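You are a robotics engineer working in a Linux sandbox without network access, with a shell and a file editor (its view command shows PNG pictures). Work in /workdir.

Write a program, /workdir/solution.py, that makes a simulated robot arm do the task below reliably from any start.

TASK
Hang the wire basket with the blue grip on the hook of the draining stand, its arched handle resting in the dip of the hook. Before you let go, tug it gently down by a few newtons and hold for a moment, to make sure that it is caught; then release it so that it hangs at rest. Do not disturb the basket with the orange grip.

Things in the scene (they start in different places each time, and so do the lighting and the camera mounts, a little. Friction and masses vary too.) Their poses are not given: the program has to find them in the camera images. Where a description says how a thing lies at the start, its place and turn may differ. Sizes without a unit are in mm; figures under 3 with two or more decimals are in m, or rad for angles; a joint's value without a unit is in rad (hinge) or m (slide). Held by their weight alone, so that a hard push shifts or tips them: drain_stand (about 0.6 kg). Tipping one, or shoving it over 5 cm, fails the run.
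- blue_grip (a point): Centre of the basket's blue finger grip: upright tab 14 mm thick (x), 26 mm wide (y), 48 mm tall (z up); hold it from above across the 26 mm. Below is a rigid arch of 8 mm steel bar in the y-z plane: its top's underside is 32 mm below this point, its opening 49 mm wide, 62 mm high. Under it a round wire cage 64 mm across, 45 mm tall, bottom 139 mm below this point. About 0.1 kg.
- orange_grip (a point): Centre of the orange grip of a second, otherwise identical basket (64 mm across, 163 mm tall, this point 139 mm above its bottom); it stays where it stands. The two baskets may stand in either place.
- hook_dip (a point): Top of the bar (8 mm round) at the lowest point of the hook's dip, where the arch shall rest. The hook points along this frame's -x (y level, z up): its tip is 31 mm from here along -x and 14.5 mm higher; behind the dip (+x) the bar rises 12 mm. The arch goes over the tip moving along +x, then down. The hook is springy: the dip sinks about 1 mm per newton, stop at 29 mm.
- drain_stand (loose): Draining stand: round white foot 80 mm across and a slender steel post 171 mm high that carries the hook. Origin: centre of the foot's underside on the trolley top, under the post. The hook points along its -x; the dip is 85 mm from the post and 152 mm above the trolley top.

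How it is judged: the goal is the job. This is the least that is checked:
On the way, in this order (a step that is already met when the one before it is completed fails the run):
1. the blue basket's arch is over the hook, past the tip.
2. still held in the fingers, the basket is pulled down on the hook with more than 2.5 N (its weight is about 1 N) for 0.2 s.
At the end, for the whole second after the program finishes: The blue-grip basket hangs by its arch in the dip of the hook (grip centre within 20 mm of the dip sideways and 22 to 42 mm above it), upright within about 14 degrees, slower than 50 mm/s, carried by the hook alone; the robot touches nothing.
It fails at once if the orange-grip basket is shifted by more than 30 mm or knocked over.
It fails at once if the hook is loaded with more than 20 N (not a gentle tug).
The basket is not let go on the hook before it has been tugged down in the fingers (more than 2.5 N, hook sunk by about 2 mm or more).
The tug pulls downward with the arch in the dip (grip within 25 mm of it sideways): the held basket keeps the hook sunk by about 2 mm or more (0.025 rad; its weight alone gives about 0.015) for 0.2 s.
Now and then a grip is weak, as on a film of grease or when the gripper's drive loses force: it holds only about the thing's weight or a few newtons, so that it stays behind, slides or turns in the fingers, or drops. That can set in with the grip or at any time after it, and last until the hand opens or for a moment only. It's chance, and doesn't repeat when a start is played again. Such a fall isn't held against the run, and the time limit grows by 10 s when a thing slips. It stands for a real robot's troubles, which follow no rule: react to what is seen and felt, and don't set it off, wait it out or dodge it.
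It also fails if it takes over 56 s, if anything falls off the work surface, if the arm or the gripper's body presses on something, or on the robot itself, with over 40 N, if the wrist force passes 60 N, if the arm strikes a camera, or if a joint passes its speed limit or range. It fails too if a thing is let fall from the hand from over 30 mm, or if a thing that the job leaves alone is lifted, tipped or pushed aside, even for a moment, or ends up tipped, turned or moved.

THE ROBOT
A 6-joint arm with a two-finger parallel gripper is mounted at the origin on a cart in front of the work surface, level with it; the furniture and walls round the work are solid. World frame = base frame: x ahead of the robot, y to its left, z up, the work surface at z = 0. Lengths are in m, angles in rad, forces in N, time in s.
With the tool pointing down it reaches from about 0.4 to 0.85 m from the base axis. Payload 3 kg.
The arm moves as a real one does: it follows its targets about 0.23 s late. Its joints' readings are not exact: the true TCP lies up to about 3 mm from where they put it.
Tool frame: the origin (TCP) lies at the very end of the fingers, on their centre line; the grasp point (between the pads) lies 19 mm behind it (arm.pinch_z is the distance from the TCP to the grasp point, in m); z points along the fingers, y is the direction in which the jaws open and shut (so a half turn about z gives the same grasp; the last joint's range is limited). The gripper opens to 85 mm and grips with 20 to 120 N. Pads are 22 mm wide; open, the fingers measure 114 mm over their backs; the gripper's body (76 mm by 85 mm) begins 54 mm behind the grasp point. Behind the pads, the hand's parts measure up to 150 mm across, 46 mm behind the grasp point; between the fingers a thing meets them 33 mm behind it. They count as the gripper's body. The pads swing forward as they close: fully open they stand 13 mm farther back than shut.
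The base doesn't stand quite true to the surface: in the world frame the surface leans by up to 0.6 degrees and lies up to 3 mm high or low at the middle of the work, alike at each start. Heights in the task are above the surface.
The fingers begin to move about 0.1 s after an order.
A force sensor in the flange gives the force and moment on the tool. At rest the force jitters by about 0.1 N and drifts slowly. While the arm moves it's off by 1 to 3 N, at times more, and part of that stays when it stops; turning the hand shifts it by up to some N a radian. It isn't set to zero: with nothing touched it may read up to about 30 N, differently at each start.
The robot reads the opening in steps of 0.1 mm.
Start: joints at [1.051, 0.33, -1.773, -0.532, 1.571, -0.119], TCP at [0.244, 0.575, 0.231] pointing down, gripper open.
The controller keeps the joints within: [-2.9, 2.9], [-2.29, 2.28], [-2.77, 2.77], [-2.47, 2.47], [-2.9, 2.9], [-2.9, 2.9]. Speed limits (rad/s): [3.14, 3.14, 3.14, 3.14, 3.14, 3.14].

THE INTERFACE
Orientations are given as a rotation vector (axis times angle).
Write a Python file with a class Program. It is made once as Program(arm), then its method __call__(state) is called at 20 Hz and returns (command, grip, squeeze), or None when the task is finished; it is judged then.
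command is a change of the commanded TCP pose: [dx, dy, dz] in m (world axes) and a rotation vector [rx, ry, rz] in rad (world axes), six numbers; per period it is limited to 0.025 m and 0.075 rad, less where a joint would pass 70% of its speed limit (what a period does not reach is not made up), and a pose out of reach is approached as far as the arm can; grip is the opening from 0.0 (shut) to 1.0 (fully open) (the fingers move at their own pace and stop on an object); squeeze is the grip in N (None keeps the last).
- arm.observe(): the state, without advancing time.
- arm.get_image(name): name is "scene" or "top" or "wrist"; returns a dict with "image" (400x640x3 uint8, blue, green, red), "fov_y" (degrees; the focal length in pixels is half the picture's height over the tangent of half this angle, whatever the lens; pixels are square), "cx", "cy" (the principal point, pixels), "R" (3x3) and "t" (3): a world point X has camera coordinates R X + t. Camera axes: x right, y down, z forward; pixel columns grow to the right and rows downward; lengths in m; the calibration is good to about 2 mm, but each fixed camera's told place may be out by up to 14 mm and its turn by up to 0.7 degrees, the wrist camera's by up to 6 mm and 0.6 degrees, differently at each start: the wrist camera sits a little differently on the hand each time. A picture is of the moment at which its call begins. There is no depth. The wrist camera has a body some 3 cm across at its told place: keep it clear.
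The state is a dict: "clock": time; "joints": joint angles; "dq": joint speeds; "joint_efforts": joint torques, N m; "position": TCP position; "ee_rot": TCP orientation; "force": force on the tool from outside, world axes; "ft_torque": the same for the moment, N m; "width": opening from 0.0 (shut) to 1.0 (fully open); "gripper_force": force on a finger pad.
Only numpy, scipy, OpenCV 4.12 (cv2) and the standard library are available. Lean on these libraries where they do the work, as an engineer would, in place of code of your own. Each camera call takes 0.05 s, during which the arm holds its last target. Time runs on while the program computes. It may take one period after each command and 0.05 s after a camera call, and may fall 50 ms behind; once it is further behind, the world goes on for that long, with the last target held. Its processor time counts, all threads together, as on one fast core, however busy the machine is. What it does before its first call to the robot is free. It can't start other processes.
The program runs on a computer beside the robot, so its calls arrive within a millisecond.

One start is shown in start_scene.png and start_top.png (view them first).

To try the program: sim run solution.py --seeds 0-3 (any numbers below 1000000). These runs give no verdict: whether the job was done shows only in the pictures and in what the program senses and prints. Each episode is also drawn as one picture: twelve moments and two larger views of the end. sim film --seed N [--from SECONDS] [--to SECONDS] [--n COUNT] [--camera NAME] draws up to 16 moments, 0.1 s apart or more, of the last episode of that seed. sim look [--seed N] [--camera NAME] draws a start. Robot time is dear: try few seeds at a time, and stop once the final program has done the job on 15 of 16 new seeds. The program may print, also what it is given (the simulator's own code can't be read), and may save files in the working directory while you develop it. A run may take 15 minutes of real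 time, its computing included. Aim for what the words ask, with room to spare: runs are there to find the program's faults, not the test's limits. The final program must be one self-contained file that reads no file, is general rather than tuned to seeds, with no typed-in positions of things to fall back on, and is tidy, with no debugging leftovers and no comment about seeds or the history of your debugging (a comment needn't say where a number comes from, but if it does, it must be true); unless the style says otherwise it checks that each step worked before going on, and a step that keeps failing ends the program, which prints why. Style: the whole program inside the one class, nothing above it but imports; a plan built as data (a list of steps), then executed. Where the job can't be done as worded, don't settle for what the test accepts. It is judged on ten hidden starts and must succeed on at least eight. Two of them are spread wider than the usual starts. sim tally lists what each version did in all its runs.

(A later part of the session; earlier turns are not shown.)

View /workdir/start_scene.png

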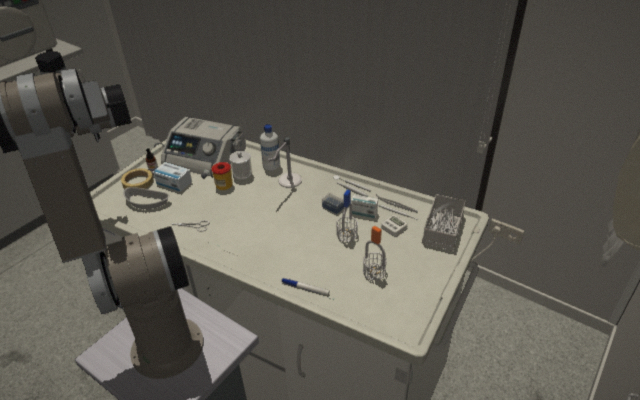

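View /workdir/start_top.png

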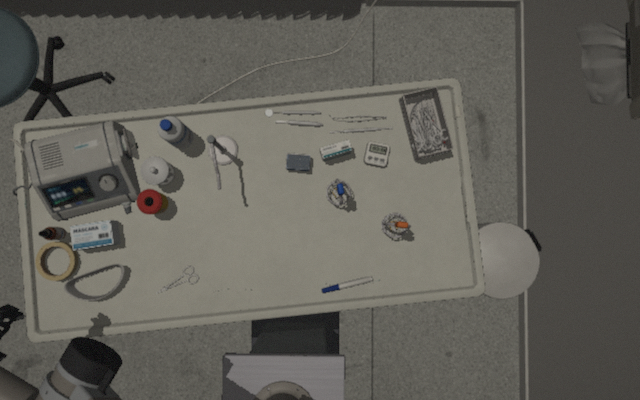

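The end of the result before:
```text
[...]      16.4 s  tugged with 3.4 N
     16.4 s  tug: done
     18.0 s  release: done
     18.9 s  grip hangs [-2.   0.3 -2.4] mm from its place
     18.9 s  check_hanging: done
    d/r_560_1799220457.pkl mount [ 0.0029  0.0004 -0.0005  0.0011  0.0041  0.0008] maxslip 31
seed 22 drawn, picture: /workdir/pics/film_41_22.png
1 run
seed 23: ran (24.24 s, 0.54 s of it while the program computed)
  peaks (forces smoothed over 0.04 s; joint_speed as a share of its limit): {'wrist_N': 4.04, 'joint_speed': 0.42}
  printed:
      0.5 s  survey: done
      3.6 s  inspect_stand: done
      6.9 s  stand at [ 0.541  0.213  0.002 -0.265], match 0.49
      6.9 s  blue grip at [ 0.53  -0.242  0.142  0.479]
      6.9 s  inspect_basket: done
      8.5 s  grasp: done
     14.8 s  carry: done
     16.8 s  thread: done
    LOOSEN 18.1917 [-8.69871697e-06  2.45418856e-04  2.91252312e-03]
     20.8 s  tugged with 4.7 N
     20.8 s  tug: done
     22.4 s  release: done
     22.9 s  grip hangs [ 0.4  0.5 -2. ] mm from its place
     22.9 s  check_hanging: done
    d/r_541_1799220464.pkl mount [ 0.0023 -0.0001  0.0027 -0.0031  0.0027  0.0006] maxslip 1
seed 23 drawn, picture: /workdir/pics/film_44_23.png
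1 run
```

```bash
cd /workdir; sim film --seed 20 --from 10.2 --to 14 --n 12 --camera scene; sim film --seed 21 --from 12.8 --to 14.4 --n 12 --camera wrist; sim film --seed 22 --from 13.2 --to 16.5 --n 12 --camera wrist; ls -t pics | head
```

View /workdir/pics/film_42_20.png

View /workdir/pics/film_43_21.png

```text
picture: /workdir/pics/part_2_20.png
picture: /workdir/pics/part_3_21.png
picture: /workdir/pics/part_4_22.png
part_4_22.png
part_3_21.png
part_2_20.png
film_41_22.png
film_44_23.png
film_43_21.png
film_42_20.png
film_37_120.png
film_38_121.png
film_39_123.png
```

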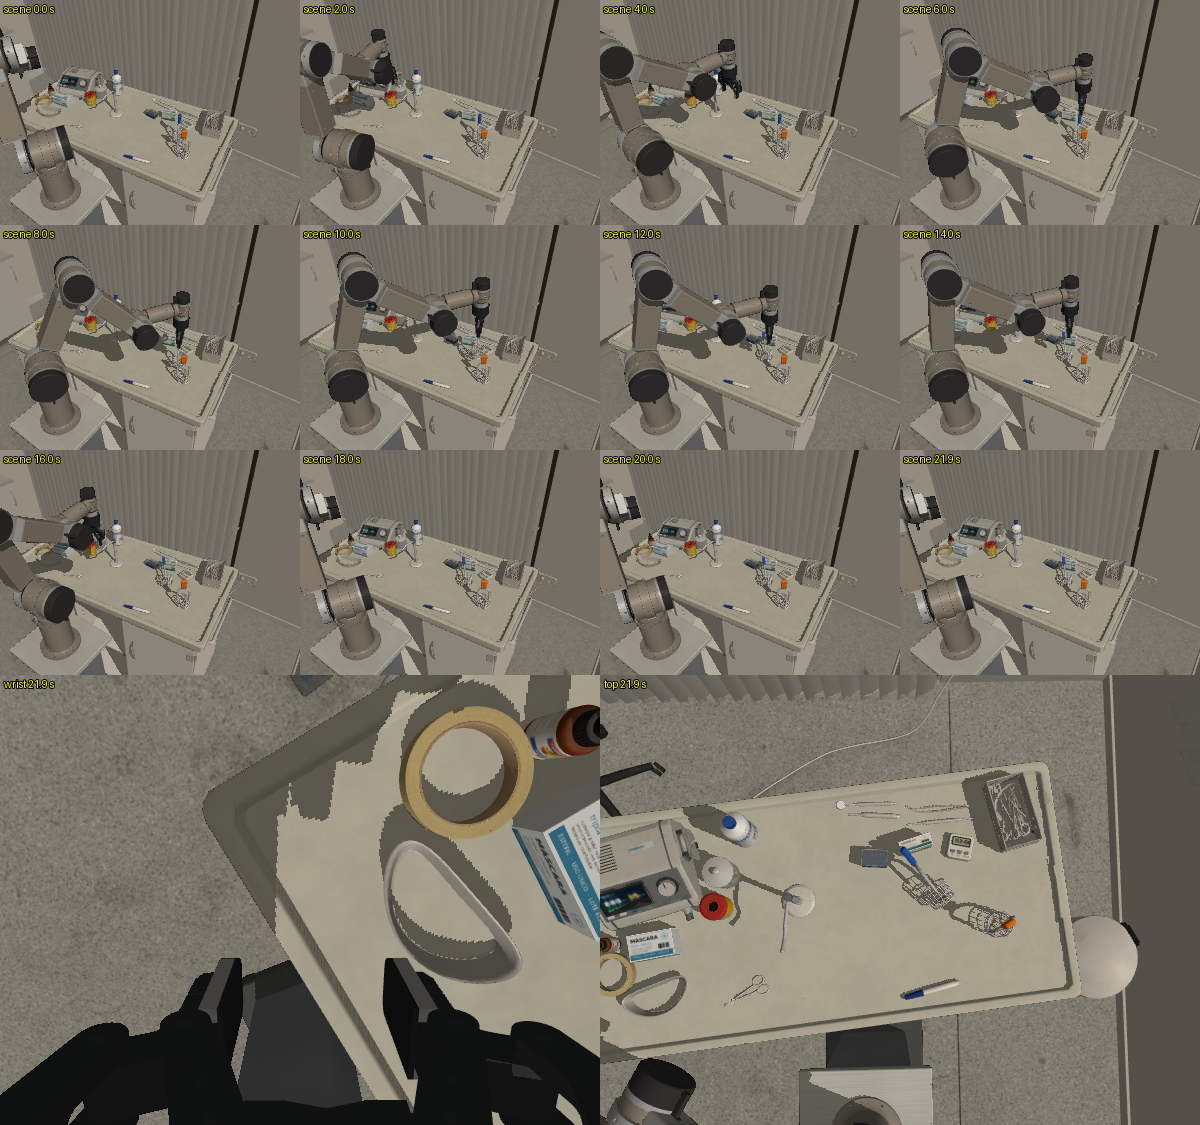

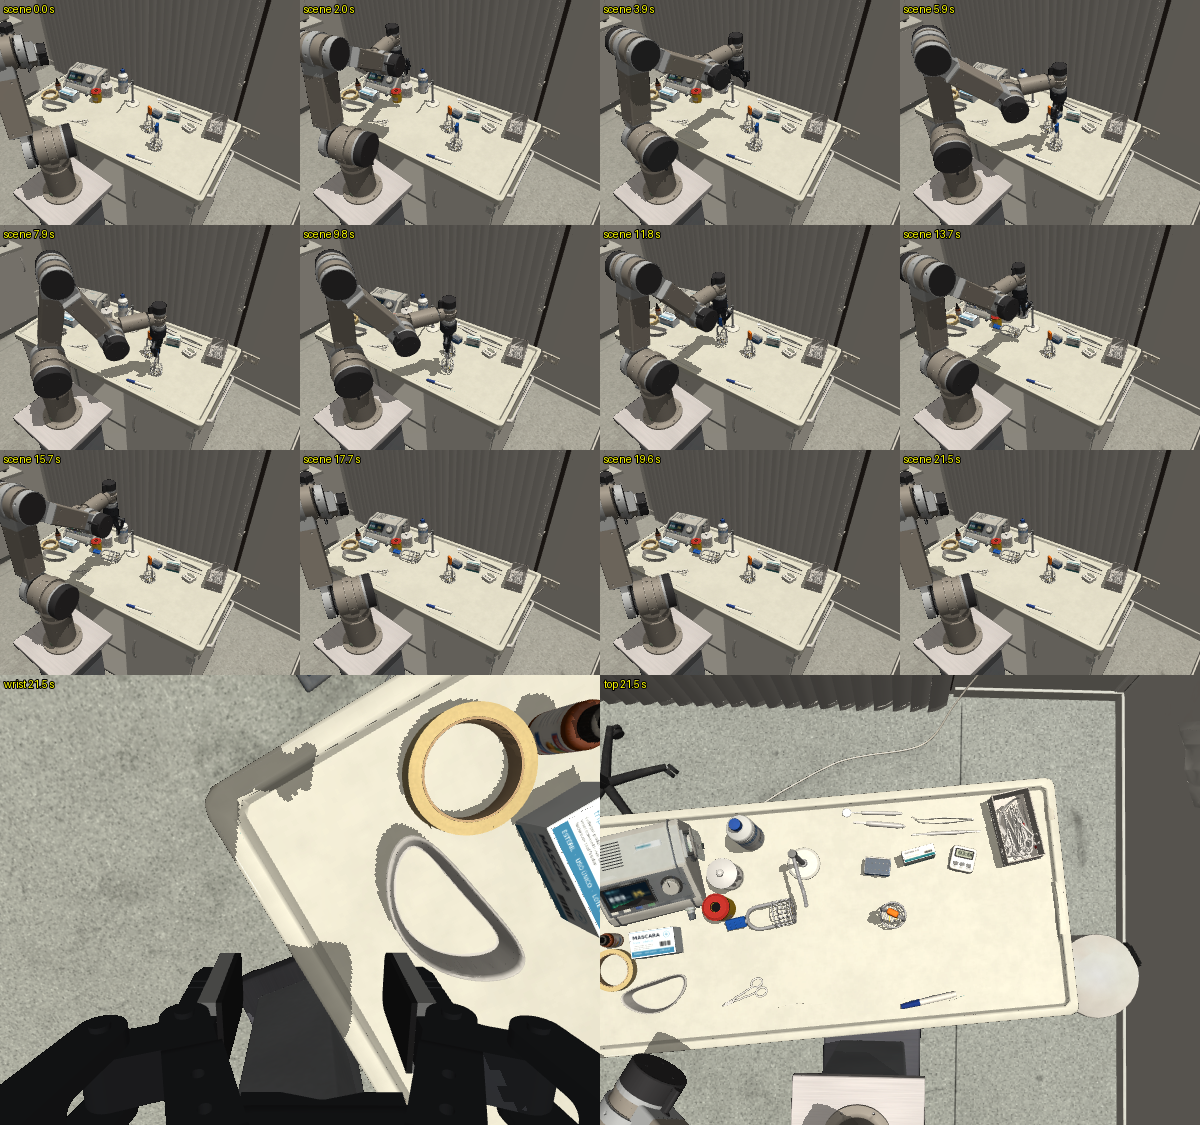

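View /workdir/pics/part_3_21.png

View /workdir/pics/part_4_22.png

```bash
cd /workdir; sed -n 1,330p solution.py; sim tally | tail -30
```

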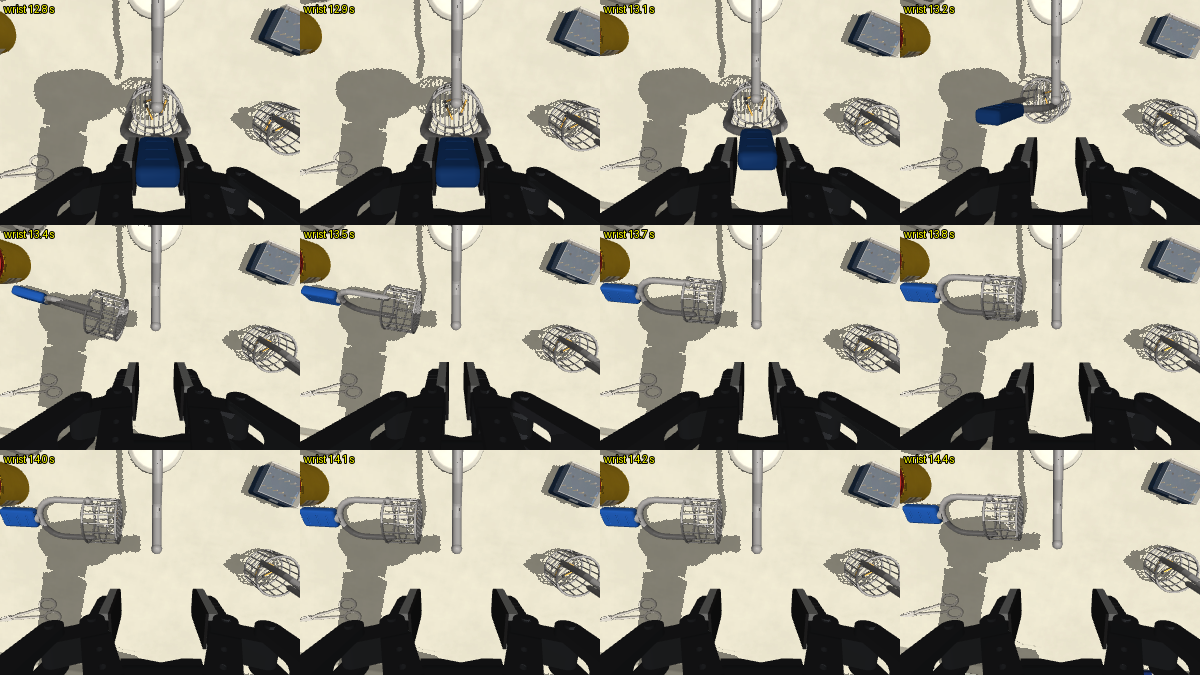

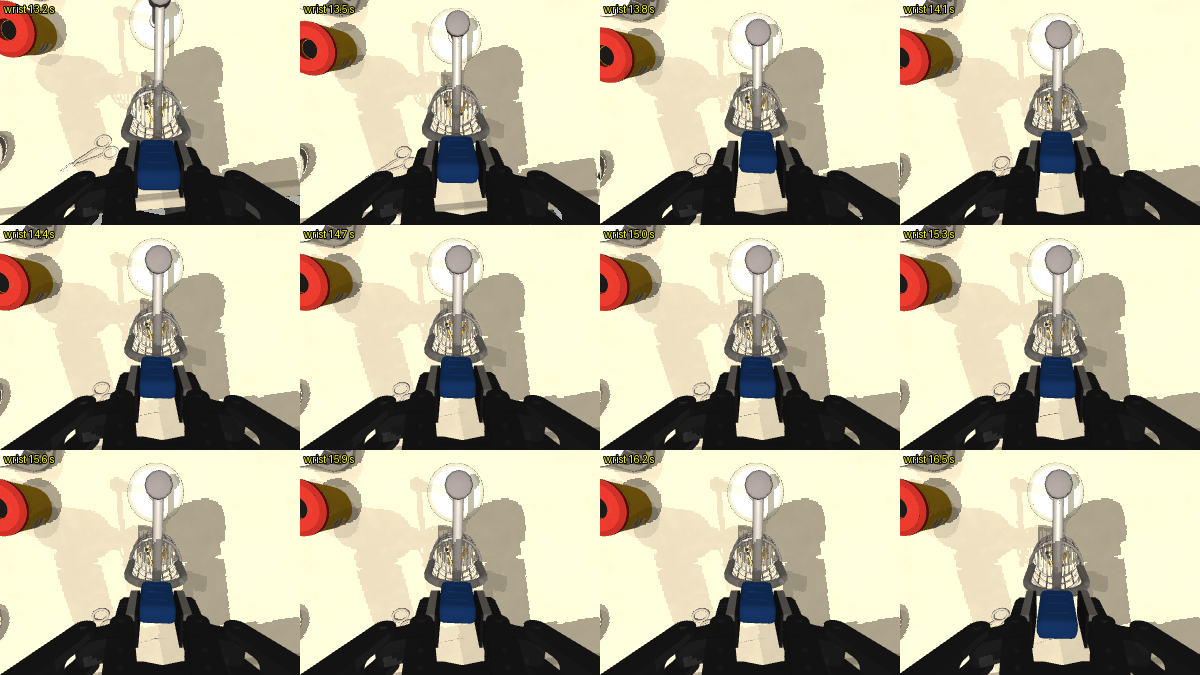

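```text
import cv2
import numpy as np
from scipy import ndimage, optimize, sparse
from scipy.spatial.transform import Rotation


class Program:
    """Hangs the blue-grip basket on the stand's hook, tugs it and lets it go.

    The plan is a list of steps. A step is a generator that yields one arm command per
    period and raises Fault when its check fails. A pose is (x, y, z, yaw).
    """

    class Fault(Exception):
        """A step's check has failed."""

    # Basket, from the centre of its grip.
    TAB_WIDTH = 0.026
    TAB_HALF = np.array([0.0066, 0.0127, 0.024])  # half sizes of its outline, as measured in wrist pictures
    TAB_ROUNDING = 0.004
    GRIP_HEIGHT = 0.139
    ARCH_DROP = 0.032
    CAGE_RADIUS = 0.032
    WEIGHT = 1.0

    # Stand, from the centre of its foot.
    FOOT_RADIUS = 0.040
    POST_RADIUS = 0.006
    CAP_RADIUS = 0.009
    POST_HEIGHT = 0.171
    BAR_RADIUS = 0.004
    BAR_AXIS = np.array([[-0.014, 0, 0.160], [-0.062, 0, 0.160], [-0.085, 0, 0.148], [-0.116, 0, 0.1625]])
    DIP = np.array([-0.085, 0, 0.152])
    TIP_REACH = 0.031
    HOOK_STIFFNESS = 1000.0

    # Hand and motion.
    FULL_OPENING = 0.085
    WORK_OPENING = 0.050
    SQUEEZE = 60.0
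    GRASP_RISE = 0.005
    REACH = 0.80
    LOOK_HEIGHT = 0.225
    CARRY_LIFT = 0.023
    THREAD_LIFT = 0.029
    STANDOFF = 0.032
    TUG = 4.6
    ROWS_PER_METRE = 1250.0  # wrist picture rows that the tab moves by as it slides in the fingers
    MAX_TRIES = 4
    UP = np.array([0.0, 0.0, 1.0])

    # Grid over the part of the table that the arm can reach.
    CELL = 0.0025
    grid = np.moveaxis(np.mgrid[0.25:0.95:CELL, -0.6:0.6:CELL, 0:1][..., 0], 0, -1)

    def __init__(self, arm):
        self.arm = arm
        # Height of the TCP over the grip's centre when holding it; the fingertips stay clear of the arch.
        self.hold = self.GRASP_RISE - arm.pinch_z
        # Each entry: the step, and the step to go back to when it fails.
        self.plan = [
            (self.survey, self.survey),
            (self.inspect_stand, self.inspect_stand),
            (self.inspect_basket, self.survey),
            (self.grasp, self.inspect_basket),
            (self.carry, self.inspect_basket),
            (self.thread, self.inspect_basket),
            (self.tug, self.inspect_basket),
            (self.release, self.inspect_basket),
            (self.check_hanging, self.inspect_basket),
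        ]
        self.state = None
        self.target = None
        self.opening = self.FULL_OPENING
        self.mount = np.zeros(6)
        self.calibrated = False
        self.stand = None
        self.basket = None
        self.in_hand = None
        self.runner = self.execute()

    def __call__(self, state):
        self.state = state
        command = next(self.runner, None)
        if command is None:
            return None
        return command, self.opening / self.FULL_OPENING, self.SQUEEZE

    def execute(self):
        """Run the plan; after a failed step, make safe and go back to where the plan says."""
        axes = Rotation.from_rotvec(self.state["ee_rot"])
        x_axis = axes.apply([1, 0, 0])
        self.target = np.r_[self.state["position"], np.arctan2(x_axis[1], x_axis[0])]
        self.home = self.target.copy()
        steps = [step for step, _ in self.plan]
        failures = [0] * len(steps)
        index = 0
        while index < len(steps):
            step, fallback = self.plan[index]
            try:
                yield from step()
                self.say(f"{step.__name__}: done")
                index += 1
            except self.Fault as fault:
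                self.say(f"{step.__name__}: {fault}")
                failures[index] += 1
                yield from self.make_safe()
                if failures[index] >= self.MAX_TRIES:
                    self.say(f"giving up, {step.__name__} keeps failing: {fault}")
                    return
                index = steps.index(fallback)

    def say(self, text):
        print(f"{self.state['clock']:5.1f} s  {text}")

    # ------------------------------------------------------------------ steps

    def survey(self):
        """Find the stand and both baskets roughly, in the fixed cameras, with the arm out of the way."""
        yield from self.move(self.home, speed=0.35)
        top, scene = self.arm.get_image("top"), self.arm.get_image("scene")
        self.basket = self.find_grip(top, scene, "blue", self.grip_heights())
        if self.stand is None:
            self.orange = self.find_grip(top, scene, "orange", [self.GRIP_HEIGHT])
            self.stand_guesses = self.find_stand(top, scene)
            self.clearance = self.clearance_map(top)

    def inspect_stand(self):
        """Measure the stand from two sides with the wrist camera."""
        if not self.stand_guesses:
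            raise self.Fault("no stand in sight")
        stand = self.stand_guesses.pop(0)
        yield from self.rise()
        side = np.copysign(0.045, np.dot(self.target[:3] - stand[:3], self.axes(self.facing(stand[3], stand))[1]))
        views = []
        for _ in range(4):
            guess = stand
            yield from self.move(self.look_pose(self.place(guess, self.DIP), guess[3], side, back=0.015), speed=0.4)
            view = self.wrist_view()
            stand, score = self.fit_stand([view], self.search_stand(view, guess))
            if score < 0.33:
                raise self.Fault(f"the stand is not where it seemed (match {score:.2f})")
            # A picture aimed with the wrong idea of the hook's direction is taken again.
            if abs(stand[3] - guess[3]) < 0.35:
                views.append(view)
                side = -side
            if len(views) == 2:
                break
        else:
            raise self.Fault("the pictures disagree on the hook's direction")
        self.stand_views = views
        self.stand, _ = self.fit_stand(views, stand)
        self.stand_guesses = [self.stand] * self.MAX_TRIES

    def inspect_basket(self):
        """Measure the blue grip with the wrist camera.

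        The first time, two pictures with the hand turned differently also give the camera's
        true place on the hand, with which the stand is fitted again.
        """
        yield from self.rise()
        yaw = self.facing(self.basket[3], self.basket)
        first_yaw = self.target[3] if self.calibrated else yaw + np.copysign(0.9, self.target[3] - yaw)
        yield from self.move(self.look_pose(self.basket, first_yaw, fold=False), speed=0.4)
        views = [self.wrist_view()]
        basket, _ = self.fit_tab(views, self.basket, self.grip_heights())
        height = min(self.grip_heights(), key=lambda level: abs(level - basket[2]))
        yaw = self.facing(basket[3], basket)
        if not self.calibrated and abs(yaw - first_yaw) < 0.6:
            yield from self.move(self.look_pose(basket, yaw + np.copysign(0.9, first_yaw - yaw), fold=False))
            views.append(self.wrist_view())
        yield from self.move(np.r_[basket[:2], height + 0.05, yaw])
        views.append(self.wrist_view())
        basket, self.mount = self.fit_tab(views, basket, [height], calibrate=not self.calibrated)
        if not self.calibrated:
            self.calibrated = True
            self.top_error = self.basket[:2] - basket[:2]
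            self.stand, score = self.fit_stand(self.stand_views, self.stand)
            self.say(f"stand at {self.stand.round(3)}, match {score:.2f}")
        self.basket = basket
        self.say(f"blue grip at {self.basket.round(3)}")

    def grasp(self):
        """Close the fingers on the middle of the tab, across its width."""
        pose = np.r_[self.basket[:3] + self.hold * self.UP, self.facing(self.basket[3], self.basket)]
        self.opening = self.WORK_OPENING
        yield from self.move(pose + [0, 0, 0.055, 0], settle=False)
        yield from self.move(pose, speed=0.1, max_force=8.0)
        self.opening = 0.0
        yield from self.wait_for_fingers()
        if abs(self.gap() - self.TAB_WIDTH) > 0.004:
            raise self.Fault(f"the fingers closed to {self.gap() * 1000:.0f} mm")
        self.in_hand = self.tab_rows()
        self.table_level = self.stand[2] + self.GRIP_HEIGHT + self.hold if self.over_hook() else self.target[2]
        if self.in_hand is None:
            raise self.Fault("the tab is not between the fingers")

    def carry(self):
        """Bring the basket in front of the hook: low, so that it stays upright if it slips, unless the way is tight."""
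        if self.over_hook():
            return
        goal = self.hook_pose(-self.TIP_REACH - self.STANDOFF, self.THREAD_LIFT)
        points, room = self.route(self.target[:2], goal[:2])
        height = self.target[2] + self.CARRY_LIFT if room > self.CAGE_RADIUS + 0.018 else goal[2]
        yield from self.move(np.r_[self.target[:2], height, self.target[3]], speed=0.07, watch=True)
        path = np.c_[points, np.full(len(points), height), np.linspace(self.target[3], goal[3], len(points))]
        yield from self.follow(path, speed=0.13, watch=True, max_force=10.0)

    def thread(self):
        """Raise the arch to the hook's tip, pass it over and stop just above the dip."""
        if not self.over_hook():
            before_tip = self.hook_pose(-self.TIP_REACH - self.STANDOFF, self.THREAD_LIFT)
            yield from self.move(before_tip, speed=0.12, watch=True, settle=False)
            try:
                yield from self.move(self.hook_pose(-0.004, self.THREAD_LIFT), speed=0.08, watch=True,
                                     settle=False, max_force=5.0)
            except self.Fault as fault:
                if not (self.over_hook() and self.holding()):
                    raise
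                self.say(f"thread: {fault}, but the arch is over the hook")
        yield from self.move(self.hook_pose(0.0, 0.008), speed=0.04)

    def tug(self):
        """Press the arch into the dip until the hook pushes back with the tug force, and hold.

        The hand only ever goes down: friction in the joints turns a small reversal into a jerk.
        """
        # A basket that has slid down already rests its weight on the hook.
        wanted = self.TUG - (self.WEIGHT if self.slip() > 12 else 0.0)
        lowest = self.hook_pose(0.0, -0.025)[2]
        free = yield from self.feel_down(lowest, speed=0.005, force=1.2)
        while self.target[2] > lowest and self.holding():
            yield from self.wait(0.25)
            load = (yield from self.mean_force(0.2)) - free
            if load > wanted - 0.4:
                load = (yield from self.mean_force(0.5)) - free
            if load > wanted - 0.4:
                self.say(f"tugged with {load:.1f} N")
                return
            sink = np.clip(0.8 * (wanted - load) / self.HOOK_STIFFNESS, 0.0005, 0.002)
            yield self.step_to(self.target - [0, 0, sink, 0])
        raise self.Fault("the hook did not take the tug")

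    def release(self):
        """Open the fingers and withdraw upward."""
        yield from self.let_go()
        self.basket = np.r_[self.place(self.stand, self.DIP) + self.ARCH_DROP * self.UP, self.target[3]]
        yield from self.move(self.target + [0, 0, 0.07, 0], speed=0.1)

    def check_hanging(self):
        """See that the grip stands still, above the dip."""
        expected = self.basket
        seen = None
        for _ in range(15):
            earlier = seen
            yield from self.wait(0.2)
            seen, _ = self.fit_tab([self.wrist_view()], expected, [expected[2]])
            if earlier is not None and np.linalg.norm(seen[:2] - earlier[:2]) < 0.001:
                break
        miss = seen[:3] - expected[:3]
        self.say(f"grip hangs {(miss * 1000).round(1)} mm from its place")
        if np.linalg.norm(miss[:2]) > 0.015 or abs(miss[2]) > 0.012:
            self.basket = seen
            raise self.Fault("the basket does not hang in the dip")

    def make_safe(self):
        """Put down whatever is in the hand, open it and rise."""
        yield from self.wait(0.3)
        if self.in_hand is not None:
            if self.holding() and self.over_hook():
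                yield from self.move(self.hook_pose(0.0, self.THREAD_LIFT), speed=0.06)
                if self.holding() and self.slip() < 12:
                    yield from self.move(self.hook_pose(-self.TIP_REACH - self.STANDOFF, self.THREAD_LIFT), speed=0.08)
            if self.holding() and not self.over_hook():
                yield from self.set_down()
            height = self.DIP[2] + self.ARCH_DROP if self.over_hook() else self.GRIP_HEIGHT
            self.basket = np.r_[self.target[:2], height, self.target[3]]
        if self.opening < self.WORK_OPENING:
            yield from self.let_go()
        yield from self.rise()

    def set_down(self):
        """Lower the held basket to the table, allowing for how far it has slid in the fingers."""
        rows = self.tab_rows()
        slid = 0.035 if rows is None else max(np.mean(self.in_hand - rows), 0) / self.ROWS_PER_METRE
        level = self.table_level + slid
        if self.target[2] > level + 0.006:
            yield from self.move(np.r_[self.target[:2], level + 0.006, self.target[3]], speed=0.06)
        yield from self.feel_down(level - 0.002, speed=0.008, force=2.0)

    # ------------------------------------------------------------------ geometry

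    @staticmethod
    def axes(yaw):
        """Rows: the x, y and z axes of a frame turned by yaw."""
        c, s = np.cos(yaw), np.sin(yaw)
        return np.array([[c, s, 0], [-s, c, 0], [0, 0, 1]])

    def place(self, pose, points):
        """World coordinates of points given in the frame of a pose."""
        return pose[:3] + points @ self.axes(pose[3])

    @staticmethod
    def facing(yaw, point):
        """Of the two hand yaws half a turn apart, the one with the camera away from the base."""
        radial = np.arctan2(point[1], point[0])
        return radial + (yaw - radial + np.pi / 2) % np.pi - np.pi / 2

    def look_pose(self, point, yaw, side=0.0, back=0.0, fold=True):
        """Hand pose for a wrist picture of a point."""
        yaw = self.facing(yaw, point) if fold else yaw
        spot = self.place(np.r_[point[:3], yaw], np.array([-back, side, 0]))
        return np.r_[spot[:2], max(self.LOOK_HEIGHT, point[2] + 0.07), yaw]

    def hook_pose(self, along, above):
        """Hand pose that puts the underside of the arch at an offset from the dip."""
        point = self.place(self.stand, self.DIP + [along, 0, above + self.ARCH_DROP + self.hold])
        return np.r_[point, self.facing(self.stand[3], point)]

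    def grip_heights(self):
        """Heights that the blue grip can have: standing and, once it has been handled, hanging."""
        return [self.GRIP_HEIGHT] + ([self.DIP[2] + self.ARCH_DROP] if self.calibrated else [])

    def over_hook(self):
        """Whether the hand is where a held arch is past the hook's tip."""
        along, side, above = self.axes(self.stand[3]) @ (self.state["position"] - self.hook_pose(0.0, 0.0)[:3])
        return -self.TIP_REACH < along < 0.07 and abs(side) < 0.025 and above > -0.03

    def route(self, start, goal):
        """Cheapest way over the table, as points (x, y), and its least distance from clutter short of the hook."""
version 1, probe.py: 2 runs, on seeds 0-1; peak wrist force 0 N, highest fall 0 mm, largest shift of a thing to be left alone 0 mm
version 2, probe.py: 12 runs, on seeds 2-12,106; peak wrist force 0 N, highest fall 0 mm, largest shift of a thing to be left alone 0 mm
version 3, probe2.py: 2 runs, on seeds 0-1; peak wrist force 2 N, highest fall 0 mm, largest shift of a thing to be left alone 0 mm
version 4, dev.py: 2 runs, on seeds 0-1; peak wrist force 6 N, highest fall 0 mm, largest shift of a thing to be left alone 0 mm
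version 5, dev.py: 6 runs, on seeds 2-7; peak wrist force 63 N, highest fall 0 mm, largest shift of a thing to be left alone 0 mm
version 6, dev.py: 3 runs, on seeds 4-6; peak wrist force 11 N, highest fall 3 mm, largest shift of a thing to be left alone 0 mm
version 7, dev.py: 6 runs, on seeds 8-13; peak wrist force 5 N, highest fall 0 mm, largest shift of a thing to be left alone 0 mm
version 8, dev.py: 7 runs, on seeds 12,106,110-111,120-121,123; peak wrist force 6 N, highest fall 0 mm, largest shift of a thing to be left alone 0 mm
version 9, devA.py: 1 runs, on seeds 20; peak wrist force 4 N, highest fall 41 mm, largest shift of a thing to be left alone 0 mm
version 10, devB.py: 1 runs, on seeds 21; peak wrist force 3 N, highest fall 35 mm, largest shift of a thing to be left alone 0 mm
version 11, devC.py: 1 runs, on seeds 22; peak wrist force 13 N, highest fall 22 mm, largest shift of a thing to be left alone 0 mm
version 12, devD.py: 1 runs, on seeds 23; peak wrist force 4 N, highest fall 1 mm, largest shift of a thing to be left alone 0 mm
The program as it stands hasn't run.
```

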